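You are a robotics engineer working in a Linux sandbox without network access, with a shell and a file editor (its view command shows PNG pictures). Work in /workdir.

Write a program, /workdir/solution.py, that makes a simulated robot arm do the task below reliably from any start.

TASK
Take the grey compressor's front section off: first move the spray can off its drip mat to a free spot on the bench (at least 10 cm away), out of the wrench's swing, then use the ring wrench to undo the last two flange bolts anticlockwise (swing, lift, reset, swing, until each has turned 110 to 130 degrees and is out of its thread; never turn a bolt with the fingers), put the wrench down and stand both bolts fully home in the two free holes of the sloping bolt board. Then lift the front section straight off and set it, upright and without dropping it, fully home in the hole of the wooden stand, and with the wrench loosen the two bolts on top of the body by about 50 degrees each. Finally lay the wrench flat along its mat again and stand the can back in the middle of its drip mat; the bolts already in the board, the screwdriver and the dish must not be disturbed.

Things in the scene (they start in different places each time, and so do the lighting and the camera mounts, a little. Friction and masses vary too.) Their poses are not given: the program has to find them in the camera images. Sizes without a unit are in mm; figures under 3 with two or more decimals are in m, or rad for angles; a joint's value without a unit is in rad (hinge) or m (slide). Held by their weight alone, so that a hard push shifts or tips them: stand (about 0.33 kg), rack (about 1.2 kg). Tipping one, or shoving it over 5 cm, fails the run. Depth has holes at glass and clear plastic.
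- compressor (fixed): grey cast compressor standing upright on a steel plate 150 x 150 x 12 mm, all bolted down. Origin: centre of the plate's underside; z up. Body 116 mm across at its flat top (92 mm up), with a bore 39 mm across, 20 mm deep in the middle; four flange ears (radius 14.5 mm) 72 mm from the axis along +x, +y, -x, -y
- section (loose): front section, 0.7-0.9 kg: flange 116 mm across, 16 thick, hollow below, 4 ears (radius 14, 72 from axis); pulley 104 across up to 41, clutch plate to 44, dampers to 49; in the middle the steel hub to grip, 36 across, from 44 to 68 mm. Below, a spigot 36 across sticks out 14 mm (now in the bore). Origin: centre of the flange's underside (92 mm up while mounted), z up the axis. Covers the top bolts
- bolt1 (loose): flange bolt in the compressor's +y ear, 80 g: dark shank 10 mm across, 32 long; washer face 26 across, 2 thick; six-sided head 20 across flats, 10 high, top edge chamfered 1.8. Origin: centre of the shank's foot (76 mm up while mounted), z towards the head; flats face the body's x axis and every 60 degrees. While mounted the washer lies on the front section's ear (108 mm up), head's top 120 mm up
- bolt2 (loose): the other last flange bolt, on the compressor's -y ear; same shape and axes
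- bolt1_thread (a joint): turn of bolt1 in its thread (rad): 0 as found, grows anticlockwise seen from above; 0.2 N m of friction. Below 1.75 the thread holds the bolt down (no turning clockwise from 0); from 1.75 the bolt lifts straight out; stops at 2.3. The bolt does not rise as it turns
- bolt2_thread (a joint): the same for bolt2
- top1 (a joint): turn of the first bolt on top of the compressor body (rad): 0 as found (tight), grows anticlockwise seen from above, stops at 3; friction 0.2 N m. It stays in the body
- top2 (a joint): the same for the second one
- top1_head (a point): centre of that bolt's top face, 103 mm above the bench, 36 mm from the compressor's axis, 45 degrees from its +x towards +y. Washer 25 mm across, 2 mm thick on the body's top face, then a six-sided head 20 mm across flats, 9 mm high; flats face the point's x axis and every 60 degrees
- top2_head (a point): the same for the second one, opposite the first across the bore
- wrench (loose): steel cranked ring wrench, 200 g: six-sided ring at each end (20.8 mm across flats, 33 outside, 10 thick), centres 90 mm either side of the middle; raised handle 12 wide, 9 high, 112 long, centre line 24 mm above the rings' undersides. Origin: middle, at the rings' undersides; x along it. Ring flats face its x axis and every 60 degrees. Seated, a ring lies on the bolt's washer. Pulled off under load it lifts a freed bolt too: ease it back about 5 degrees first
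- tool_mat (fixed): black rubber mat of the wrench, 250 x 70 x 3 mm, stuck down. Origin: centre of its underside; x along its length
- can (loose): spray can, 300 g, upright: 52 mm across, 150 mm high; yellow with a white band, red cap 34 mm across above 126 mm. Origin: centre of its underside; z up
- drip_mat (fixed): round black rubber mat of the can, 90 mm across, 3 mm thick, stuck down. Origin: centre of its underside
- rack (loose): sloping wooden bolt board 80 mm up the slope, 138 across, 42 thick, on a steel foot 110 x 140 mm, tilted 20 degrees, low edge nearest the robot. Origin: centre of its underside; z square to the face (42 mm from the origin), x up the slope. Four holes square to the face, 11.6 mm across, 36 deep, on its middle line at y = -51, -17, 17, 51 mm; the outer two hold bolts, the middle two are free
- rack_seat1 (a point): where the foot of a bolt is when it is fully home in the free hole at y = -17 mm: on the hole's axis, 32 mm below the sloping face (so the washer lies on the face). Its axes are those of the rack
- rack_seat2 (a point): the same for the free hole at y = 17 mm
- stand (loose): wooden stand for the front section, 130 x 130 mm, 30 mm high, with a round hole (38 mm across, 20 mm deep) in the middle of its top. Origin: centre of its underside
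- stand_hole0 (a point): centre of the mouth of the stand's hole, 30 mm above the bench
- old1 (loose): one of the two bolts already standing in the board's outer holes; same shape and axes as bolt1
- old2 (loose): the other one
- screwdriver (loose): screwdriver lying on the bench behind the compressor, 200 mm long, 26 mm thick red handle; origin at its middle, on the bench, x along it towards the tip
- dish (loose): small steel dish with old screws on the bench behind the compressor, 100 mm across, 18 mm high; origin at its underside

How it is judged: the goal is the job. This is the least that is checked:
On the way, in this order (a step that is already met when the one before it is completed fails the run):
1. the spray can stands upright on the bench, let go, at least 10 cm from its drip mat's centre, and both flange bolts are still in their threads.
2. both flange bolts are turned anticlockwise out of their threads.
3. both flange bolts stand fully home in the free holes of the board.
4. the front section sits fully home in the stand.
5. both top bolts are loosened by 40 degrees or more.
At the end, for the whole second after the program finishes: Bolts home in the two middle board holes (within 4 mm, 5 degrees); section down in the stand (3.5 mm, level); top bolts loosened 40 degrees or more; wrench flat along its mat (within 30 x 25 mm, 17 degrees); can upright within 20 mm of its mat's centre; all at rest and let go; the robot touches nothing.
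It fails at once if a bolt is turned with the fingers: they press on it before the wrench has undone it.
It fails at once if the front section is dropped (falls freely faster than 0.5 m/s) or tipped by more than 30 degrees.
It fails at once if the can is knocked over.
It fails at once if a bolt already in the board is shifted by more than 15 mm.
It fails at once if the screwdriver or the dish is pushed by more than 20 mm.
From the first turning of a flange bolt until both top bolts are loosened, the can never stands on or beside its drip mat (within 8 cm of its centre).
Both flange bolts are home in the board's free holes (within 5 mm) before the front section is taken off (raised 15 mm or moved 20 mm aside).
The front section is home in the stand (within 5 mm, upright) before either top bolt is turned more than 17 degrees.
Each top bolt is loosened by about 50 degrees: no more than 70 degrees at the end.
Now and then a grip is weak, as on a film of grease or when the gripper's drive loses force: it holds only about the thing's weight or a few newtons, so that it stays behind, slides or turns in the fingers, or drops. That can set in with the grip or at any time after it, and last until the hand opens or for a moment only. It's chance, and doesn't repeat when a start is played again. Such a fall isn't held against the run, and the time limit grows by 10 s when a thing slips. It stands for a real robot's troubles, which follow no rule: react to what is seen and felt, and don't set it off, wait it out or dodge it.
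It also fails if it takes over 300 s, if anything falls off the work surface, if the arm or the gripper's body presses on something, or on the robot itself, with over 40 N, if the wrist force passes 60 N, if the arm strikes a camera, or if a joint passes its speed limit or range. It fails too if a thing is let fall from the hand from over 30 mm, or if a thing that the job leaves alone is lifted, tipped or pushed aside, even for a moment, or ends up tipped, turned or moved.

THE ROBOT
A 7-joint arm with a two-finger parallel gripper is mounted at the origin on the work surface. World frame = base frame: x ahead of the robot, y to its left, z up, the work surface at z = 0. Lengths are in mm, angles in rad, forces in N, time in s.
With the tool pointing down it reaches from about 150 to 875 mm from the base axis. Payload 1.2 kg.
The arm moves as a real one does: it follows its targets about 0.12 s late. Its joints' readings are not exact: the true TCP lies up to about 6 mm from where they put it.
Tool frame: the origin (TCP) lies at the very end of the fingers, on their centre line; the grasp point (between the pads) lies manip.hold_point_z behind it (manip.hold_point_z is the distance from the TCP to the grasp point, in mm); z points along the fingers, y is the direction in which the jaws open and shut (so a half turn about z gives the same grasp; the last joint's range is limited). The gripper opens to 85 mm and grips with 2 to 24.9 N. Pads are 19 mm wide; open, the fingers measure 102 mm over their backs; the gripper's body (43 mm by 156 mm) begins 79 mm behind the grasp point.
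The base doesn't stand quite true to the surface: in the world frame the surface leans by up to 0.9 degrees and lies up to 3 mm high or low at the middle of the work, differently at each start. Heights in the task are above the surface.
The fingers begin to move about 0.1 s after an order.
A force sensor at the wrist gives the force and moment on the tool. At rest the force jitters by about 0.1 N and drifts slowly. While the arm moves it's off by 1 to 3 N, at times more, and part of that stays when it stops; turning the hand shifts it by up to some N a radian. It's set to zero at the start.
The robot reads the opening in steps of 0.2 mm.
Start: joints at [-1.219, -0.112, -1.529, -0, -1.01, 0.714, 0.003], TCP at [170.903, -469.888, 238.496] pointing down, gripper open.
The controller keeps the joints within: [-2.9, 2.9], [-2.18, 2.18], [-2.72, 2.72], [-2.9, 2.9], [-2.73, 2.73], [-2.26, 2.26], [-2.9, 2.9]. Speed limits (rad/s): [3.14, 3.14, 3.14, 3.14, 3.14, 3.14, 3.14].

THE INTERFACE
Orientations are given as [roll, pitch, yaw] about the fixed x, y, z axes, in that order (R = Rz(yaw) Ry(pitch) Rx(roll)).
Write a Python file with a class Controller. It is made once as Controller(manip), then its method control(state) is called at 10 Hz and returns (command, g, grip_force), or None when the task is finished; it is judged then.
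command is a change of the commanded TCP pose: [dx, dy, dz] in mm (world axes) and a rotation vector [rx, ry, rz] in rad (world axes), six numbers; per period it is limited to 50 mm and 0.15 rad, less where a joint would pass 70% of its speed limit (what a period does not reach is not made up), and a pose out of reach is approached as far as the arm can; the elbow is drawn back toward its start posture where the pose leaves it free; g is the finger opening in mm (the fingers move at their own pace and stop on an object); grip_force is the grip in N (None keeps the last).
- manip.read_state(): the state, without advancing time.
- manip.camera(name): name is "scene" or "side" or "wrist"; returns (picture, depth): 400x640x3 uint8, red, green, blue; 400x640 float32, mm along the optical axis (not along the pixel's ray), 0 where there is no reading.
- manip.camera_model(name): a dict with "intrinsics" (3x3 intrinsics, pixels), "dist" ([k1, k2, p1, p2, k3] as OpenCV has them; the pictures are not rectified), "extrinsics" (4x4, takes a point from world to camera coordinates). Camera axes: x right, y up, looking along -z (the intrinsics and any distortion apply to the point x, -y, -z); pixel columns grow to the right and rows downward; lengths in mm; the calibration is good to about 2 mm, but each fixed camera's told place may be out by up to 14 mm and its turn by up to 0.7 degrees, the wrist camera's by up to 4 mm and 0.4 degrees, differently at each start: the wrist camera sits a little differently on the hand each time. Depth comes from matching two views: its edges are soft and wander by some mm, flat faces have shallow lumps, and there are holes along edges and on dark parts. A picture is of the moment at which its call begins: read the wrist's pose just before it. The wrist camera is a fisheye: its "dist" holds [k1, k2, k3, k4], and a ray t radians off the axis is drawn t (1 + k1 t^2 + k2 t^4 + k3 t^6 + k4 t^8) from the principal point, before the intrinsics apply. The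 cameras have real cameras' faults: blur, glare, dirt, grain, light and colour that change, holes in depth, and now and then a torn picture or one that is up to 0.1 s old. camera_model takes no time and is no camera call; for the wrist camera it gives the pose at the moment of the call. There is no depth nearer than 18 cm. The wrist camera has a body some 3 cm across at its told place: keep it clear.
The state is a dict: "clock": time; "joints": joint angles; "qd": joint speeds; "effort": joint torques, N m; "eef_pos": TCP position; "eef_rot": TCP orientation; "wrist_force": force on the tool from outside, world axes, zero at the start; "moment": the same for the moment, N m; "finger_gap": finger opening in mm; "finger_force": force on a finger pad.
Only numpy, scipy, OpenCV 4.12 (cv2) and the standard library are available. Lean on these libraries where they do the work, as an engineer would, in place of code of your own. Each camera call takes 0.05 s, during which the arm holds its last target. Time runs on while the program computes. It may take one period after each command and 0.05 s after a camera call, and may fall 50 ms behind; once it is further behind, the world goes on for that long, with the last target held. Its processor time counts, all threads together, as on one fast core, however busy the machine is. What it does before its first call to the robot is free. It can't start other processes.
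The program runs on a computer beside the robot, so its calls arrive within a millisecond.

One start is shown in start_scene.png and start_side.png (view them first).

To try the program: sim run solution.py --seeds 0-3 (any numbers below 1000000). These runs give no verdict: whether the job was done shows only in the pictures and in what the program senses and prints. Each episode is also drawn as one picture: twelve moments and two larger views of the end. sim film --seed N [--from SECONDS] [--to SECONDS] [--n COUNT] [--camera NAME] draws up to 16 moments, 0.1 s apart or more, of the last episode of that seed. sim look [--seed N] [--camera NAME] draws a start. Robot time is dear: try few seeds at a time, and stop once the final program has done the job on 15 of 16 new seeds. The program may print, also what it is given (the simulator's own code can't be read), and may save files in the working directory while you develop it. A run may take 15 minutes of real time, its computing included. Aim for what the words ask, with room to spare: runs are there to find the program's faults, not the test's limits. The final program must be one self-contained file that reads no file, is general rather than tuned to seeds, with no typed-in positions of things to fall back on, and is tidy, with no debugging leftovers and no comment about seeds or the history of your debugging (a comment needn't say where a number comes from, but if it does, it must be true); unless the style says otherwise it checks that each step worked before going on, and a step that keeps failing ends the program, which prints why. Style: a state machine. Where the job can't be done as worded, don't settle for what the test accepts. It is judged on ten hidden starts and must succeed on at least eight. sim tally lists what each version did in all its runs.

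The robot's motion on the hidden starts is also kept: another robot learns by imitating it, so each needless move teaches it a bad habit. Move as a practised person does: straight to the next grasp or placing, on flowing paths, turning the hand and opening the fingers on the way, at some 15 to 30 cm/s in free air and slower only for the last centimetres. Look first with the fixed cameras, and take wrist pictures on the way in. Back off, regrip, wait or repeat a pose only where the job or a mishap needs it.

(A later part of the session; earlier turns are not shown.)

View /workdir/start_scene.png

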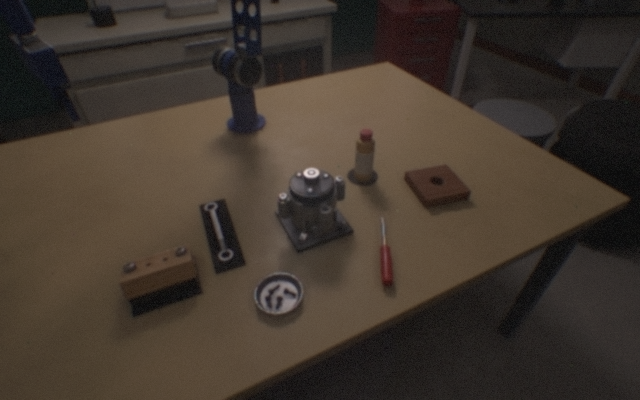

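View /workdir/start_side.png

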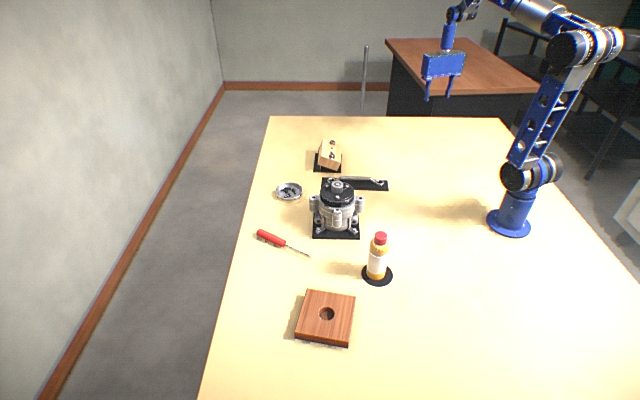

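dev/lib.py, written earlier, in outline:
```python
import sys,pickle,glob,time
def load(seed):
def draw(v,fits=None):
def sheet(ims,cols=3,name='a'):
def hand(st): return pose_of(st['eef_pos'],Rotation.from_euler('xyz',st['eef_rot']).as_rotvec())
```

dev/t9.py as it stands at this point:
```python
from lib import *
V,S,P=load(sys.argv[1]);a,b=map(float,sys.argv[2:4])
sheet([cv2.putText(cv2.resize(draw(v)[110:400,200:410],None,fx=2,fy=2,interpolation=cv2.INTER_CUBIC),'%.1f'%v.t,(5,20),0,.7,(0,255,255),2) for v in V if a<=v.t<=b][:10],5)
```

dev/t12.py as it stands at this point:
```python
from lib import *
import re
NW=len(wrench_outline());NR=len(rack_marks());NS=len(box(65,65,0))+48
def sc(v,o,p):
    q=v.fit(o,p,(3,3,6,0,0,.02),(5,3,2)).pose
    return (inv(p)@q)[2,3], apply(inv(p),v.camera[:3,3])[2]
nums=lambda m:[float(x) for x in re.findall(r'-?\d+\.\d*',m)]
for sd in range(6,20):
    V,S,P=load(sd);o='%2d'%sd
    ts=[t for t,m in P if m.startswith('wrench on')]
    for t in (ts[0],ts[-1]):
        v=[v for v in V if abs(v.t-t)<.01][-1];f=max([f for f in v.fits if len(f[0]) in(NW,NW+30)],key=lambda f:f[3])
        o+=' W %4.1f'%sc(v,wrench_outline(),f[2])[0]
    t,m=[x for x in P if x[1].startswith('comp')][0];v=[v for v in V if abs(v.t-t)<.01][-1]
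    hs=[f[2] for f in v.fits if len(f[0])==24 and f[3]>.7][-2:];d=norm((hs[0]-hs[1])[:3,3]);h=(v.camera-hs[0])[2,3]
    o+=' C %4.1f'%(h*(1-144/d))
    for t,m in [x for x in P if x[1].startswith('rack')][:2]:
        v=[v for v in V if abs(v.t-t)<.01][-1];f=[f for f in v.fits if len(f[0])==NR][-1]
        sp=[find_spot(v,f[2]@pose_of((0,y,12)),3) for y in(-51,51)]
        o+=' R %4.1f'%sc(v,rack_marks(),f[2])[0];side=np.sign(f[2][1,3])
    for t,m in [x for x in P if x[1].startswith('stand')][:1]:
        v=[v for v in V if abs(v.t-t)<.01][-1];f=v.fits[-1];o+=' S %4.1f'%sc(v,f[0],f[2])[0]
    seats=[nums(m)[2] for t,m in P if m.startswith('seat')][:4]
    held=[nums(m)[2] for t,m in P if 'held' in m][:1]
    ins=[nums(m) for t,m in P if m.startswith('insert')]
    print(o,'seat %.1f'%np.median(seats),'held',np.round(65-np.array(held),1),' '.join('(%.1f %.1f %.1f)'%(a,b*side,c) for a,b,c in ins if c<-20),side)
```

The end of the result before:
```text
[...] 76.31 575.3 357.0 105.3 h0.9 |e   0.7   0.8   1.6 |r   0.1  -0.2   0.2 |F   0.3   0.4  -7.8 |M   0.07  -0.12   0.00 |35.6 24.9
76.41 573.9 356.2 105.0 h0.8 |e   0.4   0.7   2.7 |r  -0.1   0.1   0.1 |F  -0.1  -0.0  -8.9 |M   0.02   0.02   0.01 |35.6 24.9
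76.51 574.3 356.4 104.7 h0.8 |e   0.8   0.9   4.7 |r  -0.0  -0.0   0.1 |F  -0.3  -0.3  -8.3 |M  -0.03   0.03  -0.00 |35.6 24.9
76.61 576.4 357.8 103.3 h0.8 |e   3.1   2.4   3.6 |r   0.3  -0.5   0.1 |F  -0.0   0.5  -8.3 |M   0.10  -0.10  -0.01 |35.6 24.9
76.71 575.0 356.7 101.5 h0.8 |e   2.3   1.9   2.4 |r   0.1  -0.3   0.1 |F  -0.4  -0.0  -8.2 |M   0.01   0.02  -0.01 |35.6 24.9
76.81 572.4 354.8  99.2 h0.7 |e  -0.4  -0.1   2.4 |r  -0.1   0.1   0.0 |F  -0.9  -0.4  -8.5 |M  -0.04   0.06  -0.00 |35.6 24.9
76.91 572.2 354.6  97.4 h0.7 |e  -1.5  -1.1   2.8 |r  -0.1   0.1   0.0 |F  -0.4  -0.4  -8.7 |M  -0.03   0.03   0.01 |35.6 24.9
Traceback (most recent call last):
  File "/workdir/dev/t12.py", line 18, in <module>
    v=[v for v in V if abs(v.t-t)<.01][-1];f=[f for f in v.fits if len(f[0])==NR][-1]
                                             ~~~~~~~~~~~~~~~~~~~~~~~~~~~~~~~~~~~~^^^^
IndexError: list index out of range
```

```bash
cd /workdir; sed -i 's/v=\[v for v in V if abs(v.t-t)<.01\]\[-1\];f=\[f for f in v.fits if len(f\[0\])==NR\]/v=[v for v in V if abs(v.t-t)<.01 and any(len(f[0])==NR for f in v.fits)][-1];f=[f for f in v.fits if len(f[0])==NR]/' dev/t12.py; python3 dev/t12.py; for s in `seq 6 19`; do echo $s `grep -h -E 'drift|home' data/out$s.txt | cut -c11-`; done
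```

```text
 6 W -1.9 W -1.6 C -1.7 R -1.9 R -0.2 S -4.2 seat -11.9 held [-1.3] (0.4 0.6 -31.1) (0.4 0.2 -31.7) -1.0
 7 W -2.7 W -2.4 C -2.1 R  0.4 R -2.2 S -4.7 seat -10.5 held [-2.7] (1.3 1.0 -32.0) (0.4 0.8 -30.1) -1.0
 8 W -1.0 W -0.9 C -0.1 R  0.3 R  1.3 S -4.9 seat -11.8 held [0.3] (0.2 0.2 -31.7) (0.3 0.2 -32.5) 1.0
 9 W -3.1 W -2.2 C -1.5 R -1.5 R -0.7 S  0.9 seat -11.1 held [-1.3] (0.1 0.1 -31.9) (0.1 0.0 -31.1) 1.0
10 W -1.7 W -1.1 C -0.4 R  2.4 R  0.1 S -1.5 seat -10.5 held [-0.1] (0.2 0.1 -32.2) (0.1 0.2 -31.8) -1.0
11 W -2.7 W -2.9 C -2.6 R -3.5 R -2.5 S -1.2 seat -12.0 held [-2.5] (0.2 0.4 -31.0) (0.1 0.4 -30.6) -1.0
12 W -0.8 W -1.2 C -0.4 R -1.5 R -0.3 S  1.0 seat -9.8 held [-0.1] (1.0 0.5 -31.8) (0.3 0.2 -32.4) -1.0
13 W -1.0 W -1.0 C -0.2 R -1.8 R  0.3 S  1.6 seat -10.7 held [0.3] (0.4 0.1 -32.2) (0.1 0.1 -31.8) 1.0
14 W -0.2 W -0.1 C  0.5 R -1.4 R -0.3 S -4.1 seat -9.3 held [0.7] (0.1 0.3 -31.6) (0.5 1.1 -32.1) 1.0
15 W -1.0 W -1.3 C -0.4 R -2.0 R  0.6 S  0.5 seat -10.3 held [-0.7] (-0.5 0.6 -31.9) (0.1 1.1 -31.5) -1.0
16 W -0.6 W -1.2 C  0.3 R -1.5 R -4.2 S  1.3 seat -9.2 held [1.1] (0.3 1.4 -32.0) (0.3 1.1 -32.3) 1.0
17 W -2.0 W -2.1 C -1.4 R  0.3 R -1.4 S -1.0 seat -12.4 held [-1.4] (0.4 0.9 -31.0) (0.1 0.3 -31.6) -1.0
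18 W -1.3 W -1.2 C -1.1 R -0.6 R -0.6 S -4.7 seat -9.4 held [-2.6] (0.2 0.1 -31.5) (1.1 1.1 -31.4) -1.0
19 W  0.0 W  0.0 C  1.4 R  1.5 seat -9.4 held [] (0.4 1.1 -31.1) -1.0
6 drift [-0.12 -0.61] drift [-0.13 -0.34] drift [-0.09 0.06 0. ] home? [-0.32 0.27 28.33] 0.36586417346439826
7 drift [0.48 0.08] drift [ 0.26 -1.09] drift [ 0.63 -0.5 ] drift [ 0.24 -0.04] drift [0. 0.03] drift [-0.11 -0.22] drift [-0.05 0.02] drift [-2.34 -0.04 -0.01] home? [-0.35 0.68 27.88] 0.31968444924388106
8 drift [-0.16 -0.37] drift [ 0.16 -0.11] drift [-0.97 0.58 0. ] home? [-0.3 -0.56 31.18] 0.14298063150038903
9 drift [-0.12 -0.11] drift [0.1 0.35] drift [-0.06 -2.19 0. ] home? [-0.25 -0.51 30.1 ] 0.1180710650532685
10 drift [-0.08 -0.75] drift [-0.21 -0.28] drift [-1.35 -0.82 0.01] home? [ 0.03 -0.56 29.4 ] 0.11478632879310934
11 drift [-0.01 -0.67] drift [-0.12 -0.44] drift [-0.9 0.55 -0. ] home? [ 0.08 0.1 27.52] 0.11986057505347845
12 drift [-0.15 -0.57] drift [ 0.03 -0.05] drift [-0.15 -0.36] drift [-0.77 -0.43 -0.01] home? [-0.17 0.52 29.08] 0.2940006998542991
13 drift [-0.04 -0.07] drift [ 0.03 -0.17] drift [ 0.8 -0.73 -0.01] home? [ 0.39 0.53 31.01] 0.15230134121630623
14 drift [ 0.17 -0.17] drift [ 0.14 -0.25] drift [ 0.97 -0.88 0.01] home? [ 0.65 0.44 31.44] 0.5231262236645751
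15 drift [ 0.02 -0.59] drift [-0.12 -0.33] drift [-0.92 0.11 0. ] home? [ 1.05 -3.73 41.74] 1.4005116450617485 drift [-0.78 -1.54 -0.03] home? [ 0.3 0.2 42.63] 0.1808035407887045 drift [-0.43 -0.31 -0.01] home? [ 1.82 -0.83 42.59] 0.1905017468997367 drift [-0.62 -0.28 -0.01] home? [ 0.69 0.54 28.63] 0.0719504768185539
16 drift [ 0.09 -0.16] drift [ 0.16 -0.16] drift [-1.25 -0.45 -0. ] home? [ 0.12 0.73 31.39] 0.057865086310273636
17 drift [ 0.09 -0.67] drift [-0.27 0.05] drift [-0. -0.47] drift [-0.82 -0.22 -0.01] home? [-0.24 0.35 28.37] 0.06976158737317836
18 drift [ 0.18 -0.65] drift [-0. -0.39] drift [-1.67 -0.25 -0.02] home? [ 0.61 0.04 28.56] 0.4900658745087655
19 drift [-0.1 -0.55]
```

```bash
cd /workdir; awk '$1>76' data/out17.txt; python3 dev/lib.py tr 17 80.8 84;echo;  python3 dev/lib.py tr 17 87.2 90; awk '$1>84 && $1<92' data/out18.txt;  python3 dev/lib.py tr 18 86.8 90.2
```

```bash
cd /workdir; cat > dev/t9.py <<'E'
from lib import *
ims=[]
for k in range(1,len(sys.argv),3):
    V,S,P=load(sys.argv[k]);a,b=map(float,sys.argv[k+1:k+3])
    ims+=[cv2.putText(cv2.resize(draw(v)[0:130,270:420],None,fx=2.5,fy=2.5,interpolation=cv2.INTER_CUBIC),'%s %.1f'%(sys.argv[k],v.t),(5,20),0,.7,(0,255,255),2) for v in V if a<=v.t<=b and v.gap<13]
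sheet(ims[:20],5)
E
python3 dev/t9.py 17 16.5 20.3 17 76 88.4 17 89.6 89.8 18 86.5 91.4
```

View /workdir/pics/a.png

```text
seed 17: ran (117.17 s, 0.37 s of it while the program computed)
  peaks (forces smoothed over 0.04 s; joint_speed as a share of its limit): {'wrist_N': 8.76, 'joint_speed': 0.47}
  printed:
    LOG 259446
      76.1 wrench on mat [0.4  0.39 0.16] 0.6327660162996718
      80.0 spot [-0.83  0.7 ] flats 8.02998692168927
      80.0    ring [-84.67  -1.04  15.22] [-0.01  1.82  0.75]
      80.9    ring [-84.69  -1.54  15.15] [0.   1.77 1.02]
      80.9 hover [-1.2  -0.34]
      82.1    ring [-86.26  -0.96   9.52] [ 0.01 -1.97  0.66]
      82.1 seat [ 0.68 -1.01 -6.56] [-0.25 -0.43]
      83.7    ring [-87.3   -0.26   4.8 ] [ 0.02 -5.07  0.16]
      83.7 swung 51.5 3.5 0.02
      83.7 SWING: the wrench swung without turning the bolt
      85.8 spot [0.33 0.33] flats 10.794984262673172
      85.8    ring [-86.89  -0.48   6.77] [ 0.01 -3.79  0.34]
      86.9    ring [-86.7   -0.09   7.7 ] [ 0.02 -3.18  0.1 ]
      86.9 hover [-0.5  -0.51]
      88.3    ring [-87.65  -0.44   2.72] [ 0.02 -6.42  0.33]
      88.3 seat [-0.22 -0.77 -6.9 ] [-0.22 -0.68]
      89.7    ring [-88.41  -0.41  -2.43] [ 0.04 -9.76  0.25]
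      89.7    ring [-88.4   -0.35  -2.53] [ 0.05 -9.82  0.21]
      89.7    ring [-88.4   -0.37  -2.59] [ 0.05 -9.86  0.22]
      89.7 SWING: the wrench has shifted in the fingers
      92.6 wrench down True [ 0.43 -0.15  1.76]
      94.1 found [463.27 215.64   8.53] 1.0288875396230874
      97.7 spot [0.16 0.21] flats 12.840149998988428
      97.7    ring [-85.17  -0.18  14.46] [-0.    1.31  0.07]
      99.2 spot [-0.35  0.15] flats 1.4002411449389907
      99.2    ring [-85.23   0.08  14.19] [-0.01  1.13 -0.13]
     100.1    ring [-85.34  -0.64  13.78] [-0.    0.86  0.46]
     100.1 hover [ 0.29 -0.04]
     101.6    ring [-85.57  -0.29  13.1 ] [-0.    0.4   0.15]
     101.6 seat [  0.35  -0.36 -10.45] [ 0.39 -0.8 ]
     103.2    ring [-85.78  -0.72  12.28] [ 0.   -0.15  0.44]
     103.2 swung 50.4 8.9 0.25
     106.6 wrench down True [0.4  0.01 0.37]
     115.7 can [-0.5  -0.34 -0.06]
     115.7 Job done.
80.87 577.7  89.2 128.8 h-62.6 |e  -0.1  -0.7   1.8 |r  -0.2   0.1  -0.0 |F  -0.3  -0.0  -1.6 |M  -0.03   0.02   0.01 |11.8 24.9
81.02 578.2  89.3 127.0 h-62.6 |e   0.5  -0.4   2.3 |r  -0.0   0.0  -0.0 |F  -0.1  -0.1  -1.3 |M   0.01   0.02  -0.01 |11.8 24.9
81.12 578.4  89.7 125.9 h-62.6 |e   0.3   0.0   3.3 |r   0.1  -0.0  -0.0 |F  -0.2   0.1  -1.2 |M  -0.01   0.02   0.00 |11.8 24.9
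81.22 578.5  89.9 124.4 h-62.6 |e   0.1   0.3   4.0 |r   0.1  -0.0  -0.0 |F  -0.0  -0.1  -1.3 |M  -0.01   0.04  -0.00 |11.8 24.9
81.32 578.6  89.9 122.5 h-62.6 |e  -0.0   0.5   4.3 |r   0.2  -0.1  -0.0 |F  -0.1  -0.2  -0.9 |M  -0.00   0.02   0.00 |11.8 24.9
81.42 578.4  89.9 119.8 h-62.6 |e  -0.2   0.4   3.8 |r   0.1  -0.0   0.0 |F  -0.2  -0.3  -1.4 |M  -0.02   0.01   0.00 |11.8 24.9
81.52 578.3  89.9 117.0 h-62.6 |e  -0.3   0.2   3.2 |r   0.1  -0.0   0.0 |F  -0.3  -0.3  -1.3 |M  -0.01   0.01  -0.01 |11.8 24.9
81.62 577.9  89.8 114.5 h-62.6 |e  -0.5  -0.2   1.9 |r  -0.0   0.0  -0.0 |F  -0.1  -0.6  -1.4 |M  -0.05   0.02  -0.01 |11.8 24.9
81.72 578.1  89.9 112.9 h-62.6 |e  -0.5  -0.2   1.4 |r  -0.0   0.0  -0.0 |F  -0.3  -0.4  -1.2 |M  -0.06   0.04  -0.01 |11.8 24.9
81.82 578.3  89.8 111.7 h-62.6 |e  -0.4  -0.0   1.3 |r  -0.0   0.0  -0.0 |F  -0.2  -0.4  -1.1 |M  -0.04   0.03  -0.01 |11.8 24.9
81.92 578.4  89.9 110.6 h-62.6 |e  -0.4   0.1   1.3 |r  -0.0   0.0   0.0 |F  -0.4  -0.4  -1.0 |M  -0.04   0.03  -0.01 |11.8 24.9
82.02 578.4  89.9 109.5 h-62.6 |e  -0.4   0.1   1.2 |r  -0.0   0.0   0.0 |F  -0.4  -0.5  -0.9 |M  -0.06   0.03  -0.01 |11.8 24.9
82.12 578.4  89.9 108.6 h-62.6 |e  -0.4   0.0  -0.8 |r  -0.0   0.0   0.0 |F  -0.2  -0.2  -1.1 |M  -0.04   0.02   0.00 |11.8 24.9
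82.27 578.4  89.8 108.6 h-62.4 |e   1.0   1.8  -1.4 |r  -0.0  -0.0  -0.7 |F  -0.3  -0.3  -0.5 |M  -0.05   0.03  -0.03 |11.8 24.9
82.37 576.7  89.5 107.7 h-61.3 |e   0.4   3.9  -2.3 |r  -0.1   0.0  -2.1 |F  -0.3   0.3  -1.4 |M  -0.00   0.03  -0.02 |11.8 24.9
82.47 573.6  87.9 107.7 h-59.0 |e   0.3   6.2  -2.1 |r  -0.2  -0.0  -3.6 |F  -0.2   0.4  -1.4 |M   0.01   0.02   0.00 |11.8 24.9
82.57 569.2  84.9 107.6 h-55.3 |e   0.4   8.3  -1.9 |r  -0.2  -0.0  -4.9 |F  -0.9   0.2  -1.5 |M  -0.01   0.03  -0.00 |11.8 24.9
82.67 563.4  80.6 107.4 h-50.6 |e   0.3   9.6  -1.8 |r  -0.3  -0.0  -5.9 |F  -0.6   0.6  -1.9 |M  -0.01   0.04   0.01 |11.8 24.9
82.77 556.6  75.0 107.1 h-45.1 |e   0.0  10.1  -1.5 |r  -0.4   0.1  -6.6 |F  -0.7  -0.4  -1.6 |M  -0.02   0.03  -0.00 |11.8 24.9
82.87 550.5  68.2 106.8 h-39.0 |e   0.1  10.7  -1.4 |r  -0.4   0.1  -7.0 |F  -0.6  -0.3  -1.7 |M  -0.01   0.03   0.00 |11.8 24.9
82.97 544.7  60.4 106.5 h-32.6 |e   0.1  10.8  -1.5 |r  -0.4   0.1  -7.1 |F  -0.3   0.3  -1.4 |M  -0.02   0.05   0.01 |11.8 24.9
83.07 539.9  51.9 106.3 h-26.2 |e   0.1  10.4  -1.5 |r  -0.3   0.1  -6.9 |F  -0.2  -0.2  -1.3 |M  -0.01   0.03   0.02 |11.8 24.9
83.17 536.1  43.3 106.2 h-19.9 |e   0.2   9.5  -1.5 |r  -0.3   0.1  -6.4 |F  -0.1  -0.6  -1.8 |M  -0.02   0.04  -0.01 |11.8 24.9
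83.27 533.4  35.0 106.1 h-13.9 |e   0.3   8.2  -1.5 |r  -0.3   0.1  -5.3 |F  -0.1  -0.6  -0.9 |M  -0.01   0.05   0.02 |11.8 24.9
83.37 531.8  27.7 106.0 h-9.0 |e   0.4   6.4  -1.5 |r  -0.3   0.1  -4.2 |F  -0.3   0.4  -0.8 |M  -0.02   0.03   0.02 |11.8 24.9
83.47 530.8  21.7 105.8 h-5.2 |e   0.3   4.1  -1.5 |r  -0.2   0.1  -2.9 |F  -0.2  -0.2  -1.2 |M  -0.01   0.04  -0.00 |11.8 24.9
83.57 530.5  17.0 105.6 h-2.7 |e   0.3   0.7  -1.6 |r  -0.2   0.1  -1.3 |F  -0.7   0.2  -1.5 |M  -0.01   0.04   0.00 |11.8 24.9
83.67 530.3  13.7 105.7 h-1.7 |e   0.3  -2.6  -1.5 |r  -0.1   0.1  -0.3 |F  -0.5  -0.0  -1.5 |M   0.04   0.04   0.02 |11.8 24.9
83.82 530.3  14.4 106.1 h-1.5 |e  -0.0   0.6   0.4 |r   0.0  -0.0   0.2 |F  -0.1   0.1  -1.4 |M   0.01   0.03   0.00 |11.8 24.9
83.92 530.3  16.8 106.1 h-1.3 |e  -0.1   3.0  -0.3 |r   0.1  -0.0   0.4 |F  -0.2   1.3  -1.4 |M   0.17   0.02   0.00 |11.8 24.9

87.27 563.9  80.4 123.5 h-52.1 |e   0.3  -0.2   2.3 |r   0.0  -0.0   0.0 |F  -0.1   0.0  -1.5 |M  -0.02  -0.06   0.00 |11.8 24.9
87.37 563.9  80.4 122.3 h-52.1 |e   0.6  -0.5   1.6 |r   0.0  -0.0   0.0 |F   0.0  -0.1  -1.6 |M  -0.02  -0.05   0.01 |11.8 24.9
87.47 564.1  80.4 121.8 h-52.2 |e   0.9  -0.5   1.6 |r   0.1  -0.1  -0.0 |F   0.1   0.0  -1.4 |M  -0.00  -0.06  -0.00 |11.8 24.9
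87.57 564.3  80.6 121.3 h-52.2 |e   1.0  -0.3   3.3 |r   0.1  -0.1  -0.0 |F   0.1   0.2  -1.3 |M  -0.01  -0.05   0.01 |11.8 24.9
87.67 564.2  81.0 120.0 h-52.2 |e   0.8  -0.0   4.1 |r   0.2  -0.1  -0.0 |F  -0.1  -0.1  -1.4 |M  -0.03  -0.05  -0.00 |11.8 24.9
87.77 563.9  81.4 117.5 h-52.2 |e   0.5   0.1   3.9 |r   0.1  -0.1  -0.0 |F  -0.0   0.2  -1.1 |M   0.00  -0.06   0.00 |11.8 24.9
87.87 563.6  81.6 114.9 h-52.2 |e   0.1  -0.1   2.3 |r   0.1  -0.0  -0.0 |F   0.1  -0.4  -1.4 |M  -0.01  -0.05   0.01 |11.8 24.9
87.97 563.6  81.8 113.2 h-52.1 |e   0.0  -0.0   1.7 |r   0.0  -0.0  -0.0 |F  -0.0  -0.1  -1.6 |M   0.02  -0.04   0.01 |11.8 24.9
88.07 563.7  82.0 112.0 h-52.1 |e   0.0   0.2   1.6 |r   0.0  -0.0  -0.0 |F  -0.0  -0.1  -1.5 |M   0.02  -0.02   0.01 |11.8 24.9
88.17 563.6  82.1 110.7 h-52.1 |e  -0.0   0.2   1.4 |r   0.0  -0.0  -0.0 |F  -0.2  -0.0  -1.2 |M   0.01  -0.03   0.01 |11.8 24.9
88.27 563.5  82.1 109.8 h-52.1 |e  -0.1   0.0  -0.9 |r  -0.0  -0.0   0.0 |F  -0.3   0.2  -1.4 |M   0.01  -0.05   0.03 |11.8 24.9
88.42 563.4  82.0 109.9 h-51.9 |e   0.2   1.2  -1.2 |r   0.1  -0.0  -0.7 |F   0.1  -0.1  -1.1 |M  -0.00  -0.04  -0.00 |11.8 24.9
88.52 562.7  81.9 109.5 h-51.4 |e  -0.3   4.2  -1.5 |r   0.1   0.0  -2.5 |F  -0.1   0.3  -1.1 |M   0.03  -0.06  -0.03 |11.8 24.9
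88.62 559.5  80.3 108.8 h-49.0 |e  -1.0   6.2  -2.1 |r   0.1   0.1  -3.7 |F  -0.6  -0.3  -1.1 |M  -0.01  -0.04   0.01 |11.8 24.9
88.72 555.5  76.9 108.6 h-45.7 |e  -1.3   7.9  -2.2 |r   0.2   0.2  -4.9 |F  -0.5   0.1  -1.3 |M   0.02  -0.04   0.00 |11.8 24.9
88.82 550.9  72.0 108.4 h-41.3 |e  -1.4   9.3  -2.2 |r   0.2   0.2  -5.8 |F  -0.5  -0.1  -1.4 |M  -0.01  -0.04   0.00 |11.8 24.9
88.92 546.0  65.9 108.1 h-36.2 |e  -1.4  10.2  -2.1 |r   0.3   0.2  -6.4 |F   0.0  -0.3  -1.5 |M  -0.03  -0.03  -0.01 |11.8 24.9
89.02 541.3  58.7 107.9 h-30.6 |e  -1.3  10.6  -2.0 |r   0.3   0.2  -6.7 |F  -0.3   0.3  -1.0 |M  -0.03  -0.01  -0.02 |11.8 24.9
89.12 537.3  51.0 107.6 h-24.9 |e  -1.1  10.6  -2.1 |r   0.3   0.2  -6.6 |F  -0.6   0.9  -1.9 |M  -0.05  -0.03  -0.01 |11.8 24.9
89.22 534.1  43.0 107.3 h-19.3 |e  -0.9  10.1  -1.8 |r   0.3   0.2  -6.3 |F  -0.5  -0.1  -1.2 |M  -0.04  -0.03  -0.00 |11.8 24.9
89.32 531.9  35.4 107.0 h-14.1 |e  -0.6   9.1  -1.9 |r   0.3   0.2  -5.7 |F  -0.7  -0.1  -1.3 |M  -0.04  -0.03  -0.01 |11.8 24.9
89.42 530.4  28.5 106.8 h-9.6 |e  -0.4   7.6  -2.0 |r   0.3   0.2  -4.7 |F  -1.1  -0.1  -1.0 |M  -0.05  -0.02  -0.01 |11.8 24.9
89.52 529.7  23.0 106.7 h-6.0 |e  -0.2   5.7  -2.0 |r   0.2   0.2  -3.5 |F  -0.8  -0.3  -1.4 |M  -0.04  -0.04   0.00 |11.8 24.9
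89.62 529.5  19.0 106.6 h-3.5 |e  -0.0   3.0  -2.0 |r   0.1   0.2  -1.9 |F  -0.3  -0.3  -1.6 |M  -0.02  -0.05   0.01 |11.8 24.9
89.72 529.3  16.8 106.7 h-2.1 |e   0.0   0.8  -1.9 |r   0.1   0.2  -0.5 |F   0.1   0.0  -1.4 |M  -0.02  -0.04  -0.00 |11.8 24.9
89.97 529.4  16.8 107.9 h-1.5 |e   0.0   0.5   0.6 |r  -0.0  -0.1   0.2 |F   0.3  -0.2  -1.8 |M  -0.02  -0.05   0.00 |11.8 24.9
      84.4    ring [-84.53  -0.67  12.46] [-0.   -0.03  0.72]
      84.4 swung 50.7 9.3 0.27
      86.2 spot [-0.42 -0.26] flats 2.706164058554909
      86.2    ring [-84.4   -0.3   12.88] [-0.    0.25  0.55]
      87.1    ring [-84.15  -1.14  13.68] [-0.    0.79  1.04]
      87.1 hover [ 0.37 -0.25]
      88.1    ring [-84.88  -0.46  11.14] [ 0.   -0.91  0.59]
      88.1 seat [ 0.26 -0.35 -3.34] [ 0.36 -0.47]
      88.6    ring [-84.34  -0.34  13.05] [-0.    0.37  0.54]
      88.6 hover [0.07 0.11]
      89.8    ring [-84.48  -0.28  12.72] [0.   0.14 0.48]
      89.8 seat [-0.67  0.34 -6.35] [ 0.05 -0.05]
      91.3    ring [-85.03  -0.45  10.67] [ 0.   -1.21  0.45]
      91.3 swung 50.5 5.9 0.24
86.83 464.9  17.5 135.5 h-9.9 |e   0.4   8.1   2.9 |r   0.0   0.0   0.1 |F   0.4   0.0  -1.9 |M   0.01  -0.01   0.02 |11.8 24.9
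86.93 463.4   8.9 132.7 h-10.3 |e   0.4   1.8   4.0 |r   0.0   0.0  -0.3 |F  -0.2  -0.1  -2.3 |M   0.01   0.00  -0.00 |11.8 24.9
87.03 462.0   3.2 129.0 h-10.6 |e  -0.0  -3.7   3.6 |r  -0.4   0.1  -0.5 |F   0.1  -0.7  -2.3 |M  -0.06  -0.01  -0.01 |11.8 24.9
87.13 461.5   6.5 126.4 h-10.4 |e  -1.1  -0.6   2.3 |r   0.0   0.2  -0.4 |F  -0.0  -1.1  -2.6 |M  -0.06  -0.01  -0.01 |11.8 24.9
87.28 462.5   8.5 125.1 h-10.1 |e  -1.4   0.2   3.1 |r   0.1  -0.0  -0.0 |F  -0.1  -0.8  -2.1 |M  -0.03   0.00  -0.01 |11.8 24.9
87.38 463.8   7.8 123.6 h-10.2 |e  -0.1   0.3   2.7 |r   0.1  -0.1  -0.1 |F  -0.1  -0.2  -2.2 |M  -0.01  -0.01  -0.02 |11.8 24.9
87.48 464.9   7.3 121.7 h-10.2 |e   1.5   0.1   3.0 |r   0.1  -0.3  -0.1 |F  -0.1   0.0  -2.2 |M   0.01  -0.00  -0.02 |11.8 24.9
87.58 464.0   7.1 119.6 h-10.2 |e   1.3  -0.4   1.4 |r   0.1  -0.2  -0.1 |F  -0.1  -0.3  -2.3 |M   0.01  -0.00  -0.01 |11.8 24.9
87.68 462.5   7.2 118.3 h-10.2 |e  -0.2  -0.7   0.7 |r  -0.0   0.1  -0.1 |F   0.1   0.1  -2.4 |M   0.01  -0.00   0.00 |11.8 24.9
87.78 462.2   7.6 117.5 h-10.1 |e  -1.2  -0.6   2.1 |r  -0.0   0.1  -0.1 |F  -0.1  -0.1  -2.1 |M  -0.00   0.03  -0.00 |11.8 24.9
87.88 463.1   7.6 115.8 h-10.2 |e  -0.7  -0.3   2.6 |r  -0.0   0.1  -0.1 |F   0.0  -0.4  -0.8 |M  -0.10   0.00  -0.05 |11.8 24.9
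87.98 462.7   6.6 113.9 h-10.1 |e  -0.8  -1.3   2.4 |r  -0.0   0.2  -0.0 |F  -1.7  -0.2   0.5 |M   0.02   0.14  -0.00 |11.8 24.9
88.08 462.7   7.1 113.3 h-10.2 |e  -0.8  -0.8  -0.7 |r  -0.1   0.1  -0.2 |F  -2.4  -0.9   1.5 |M  -0.18   0.17  -0.07 |11.8 24.9
88.23 462.9   7.1 112.8 h-10.2 |e  -0.7  -0.7  -2.0 |r  -0.0   0.0  -0.1 |F  -1.1  -0.4  -2.1 |M  -0.04   0.18  -0.06 |11.8 24.9
88.33 462.7   7.0 112.6 h-10.1 |e  -0.7  -0.5  -4.7 |r  -0.1  -0.2  -0.1 |F  -0.1  -0.9  -2.4 |M  -0.06  -0.01  -0.04 |11.8 24.9
88.43 462.5   7.3 114.3 h-10.1 |e  -0.7   0.2  -6.4 |r  -0.1  -0.3  -0.0 |F   0.6  -1.1  -2.8 |M  -0.11  -0.02  -0.05 |11.8 24.9
88.53 462.0   7.6 118.3 h-9.8 |e  -1.0   0.8  -4.9 |r  -0.0  -0.2   0.3 |F  -0.3  -0.5  -2.2 |M   0.02   0.01  -0.01 |11.8 24.9
88.63 463.3   7.8 121.7 h-9.6 |e   0.3   1.4  -2.4 |r   0.0  -0.3   0.5 |F  -0.1  -0.4  -1.9 |M   0.01   0.00  -0.01 |11.8 24.9
88.78 463.5   7.6 123.5 h-9.7 |e  -0.2   2.0   1.0 |r   0.0  -0.1   0.3 |F  -0.1  -0.5  -2.4 |M  -0.00   0.01  -0.01 |11.8 24.9
88.88 463.7   7.3 122.7 h-9.7 |e  -0.0   1.9   1.2 |r   0.0  -0.1   0.3 |F   0.1  -0.1  -2.3 |M   0.00  -0.04   0.00 |11.8 24.9
88.98 463.6   6.7 122.3 h-9.8 |e   0.1   1.3   1.4 |r   0.0  -0.0   0.2 |F  -0.1  -0.1  -2.2 |M   0.01  -0.00  -0.01 |11.8 24.9
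89.08 464.2   6.2 122.2 h-9.9 |e   0.8   0.6   1.9 |r   0.0  -0.1   0.1 |F  -0.1  -0.1  -2.2 |M   0.01  -0.00  -0.01 |11.8 24.9
89.18 464.7   5.9 122.2 h-10.0 |e   1.6   0.2   2.4 |r   0.0  -0.2   0.1 |F   0.1  -0.0  -2.1 |M   0.00  -0.03   0.01 |11.8 24.9
89.28 464.8   5.9 121.9 h-10.0 |e   2.1  -0.0   2.5 |r   0.0  -0.2   0.0 |F   0.5   0.0  -2.3 |M   0.02  -0.04  -0.01 |11.8 24.9
89.38 463.8   5.9 120.5 h-10.0 |e   1.3  -0.4   1.6 |r   0.0  -0.1  -0.0 |F   0.3  -0.4  -1.8 |M  -0.01  -0.02  -0.00 |11.8 24.9
89.48 463.3   5.9 119.2 h-10.1 |e   0.6  -0.6   2.6 |r   0.0  -0.1  -0.1 |F   0.1  -0.3  -1.8 |M   0.02  -0.02   0.01 |11.8 24.9
89.58 463.3   6.0 117.4 h-10.0 |e   0.3  -0.7   2.9 |r   0.0  -0.1   0.0 |F  -0.3  -0.3  -1.7 |M   0.06  -0.03   0.04 |11.8 24.9
89.68 463.1   6.8 115.7 h-10.2 |e  -0.2   0.2   3.4 |r   0.0   0.0  -0.2 |F  -0.3   0.1  -0.2 |M   0.04   0.01  -0.01 |11.8 24.9
89.78 462.8   7.2 113.4 h-10.3 |e  -0.6   0.5  -2.3 |r  -0.0   0.1  -0.3 |F   0.3  -0.6  -2.8 |M  -0.02  -0.00  -0.01 |11.8 24.9
89.93 462.9   6.7 113.6 h-10.0 |e  -0.5   1.3  -1.1 |r   0.0  -0.0  -0.7 |F  -0.3  -0.2  -1.8 |M  -0.01   0.01  -0.02 |11.8 24.9
90.03 462.4   5.8 113.5 h-9.1 |e  -0.9   4.0  -1.1 |r   0.0   0.1  -2.2 |F   0.0  -0.4  -2.0 |M  -0.12   0.00  -0.10 |11.8 24.9
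90.13 461.9   2.1 113.5 h-6.8 |e  -1.0   5.9  -1.0 |r   0.1   0.2  -3.8 |F  -0.1  -0.5  -1.7 |M  -0.09   0.01  -0.05 |11.8 24.9
```

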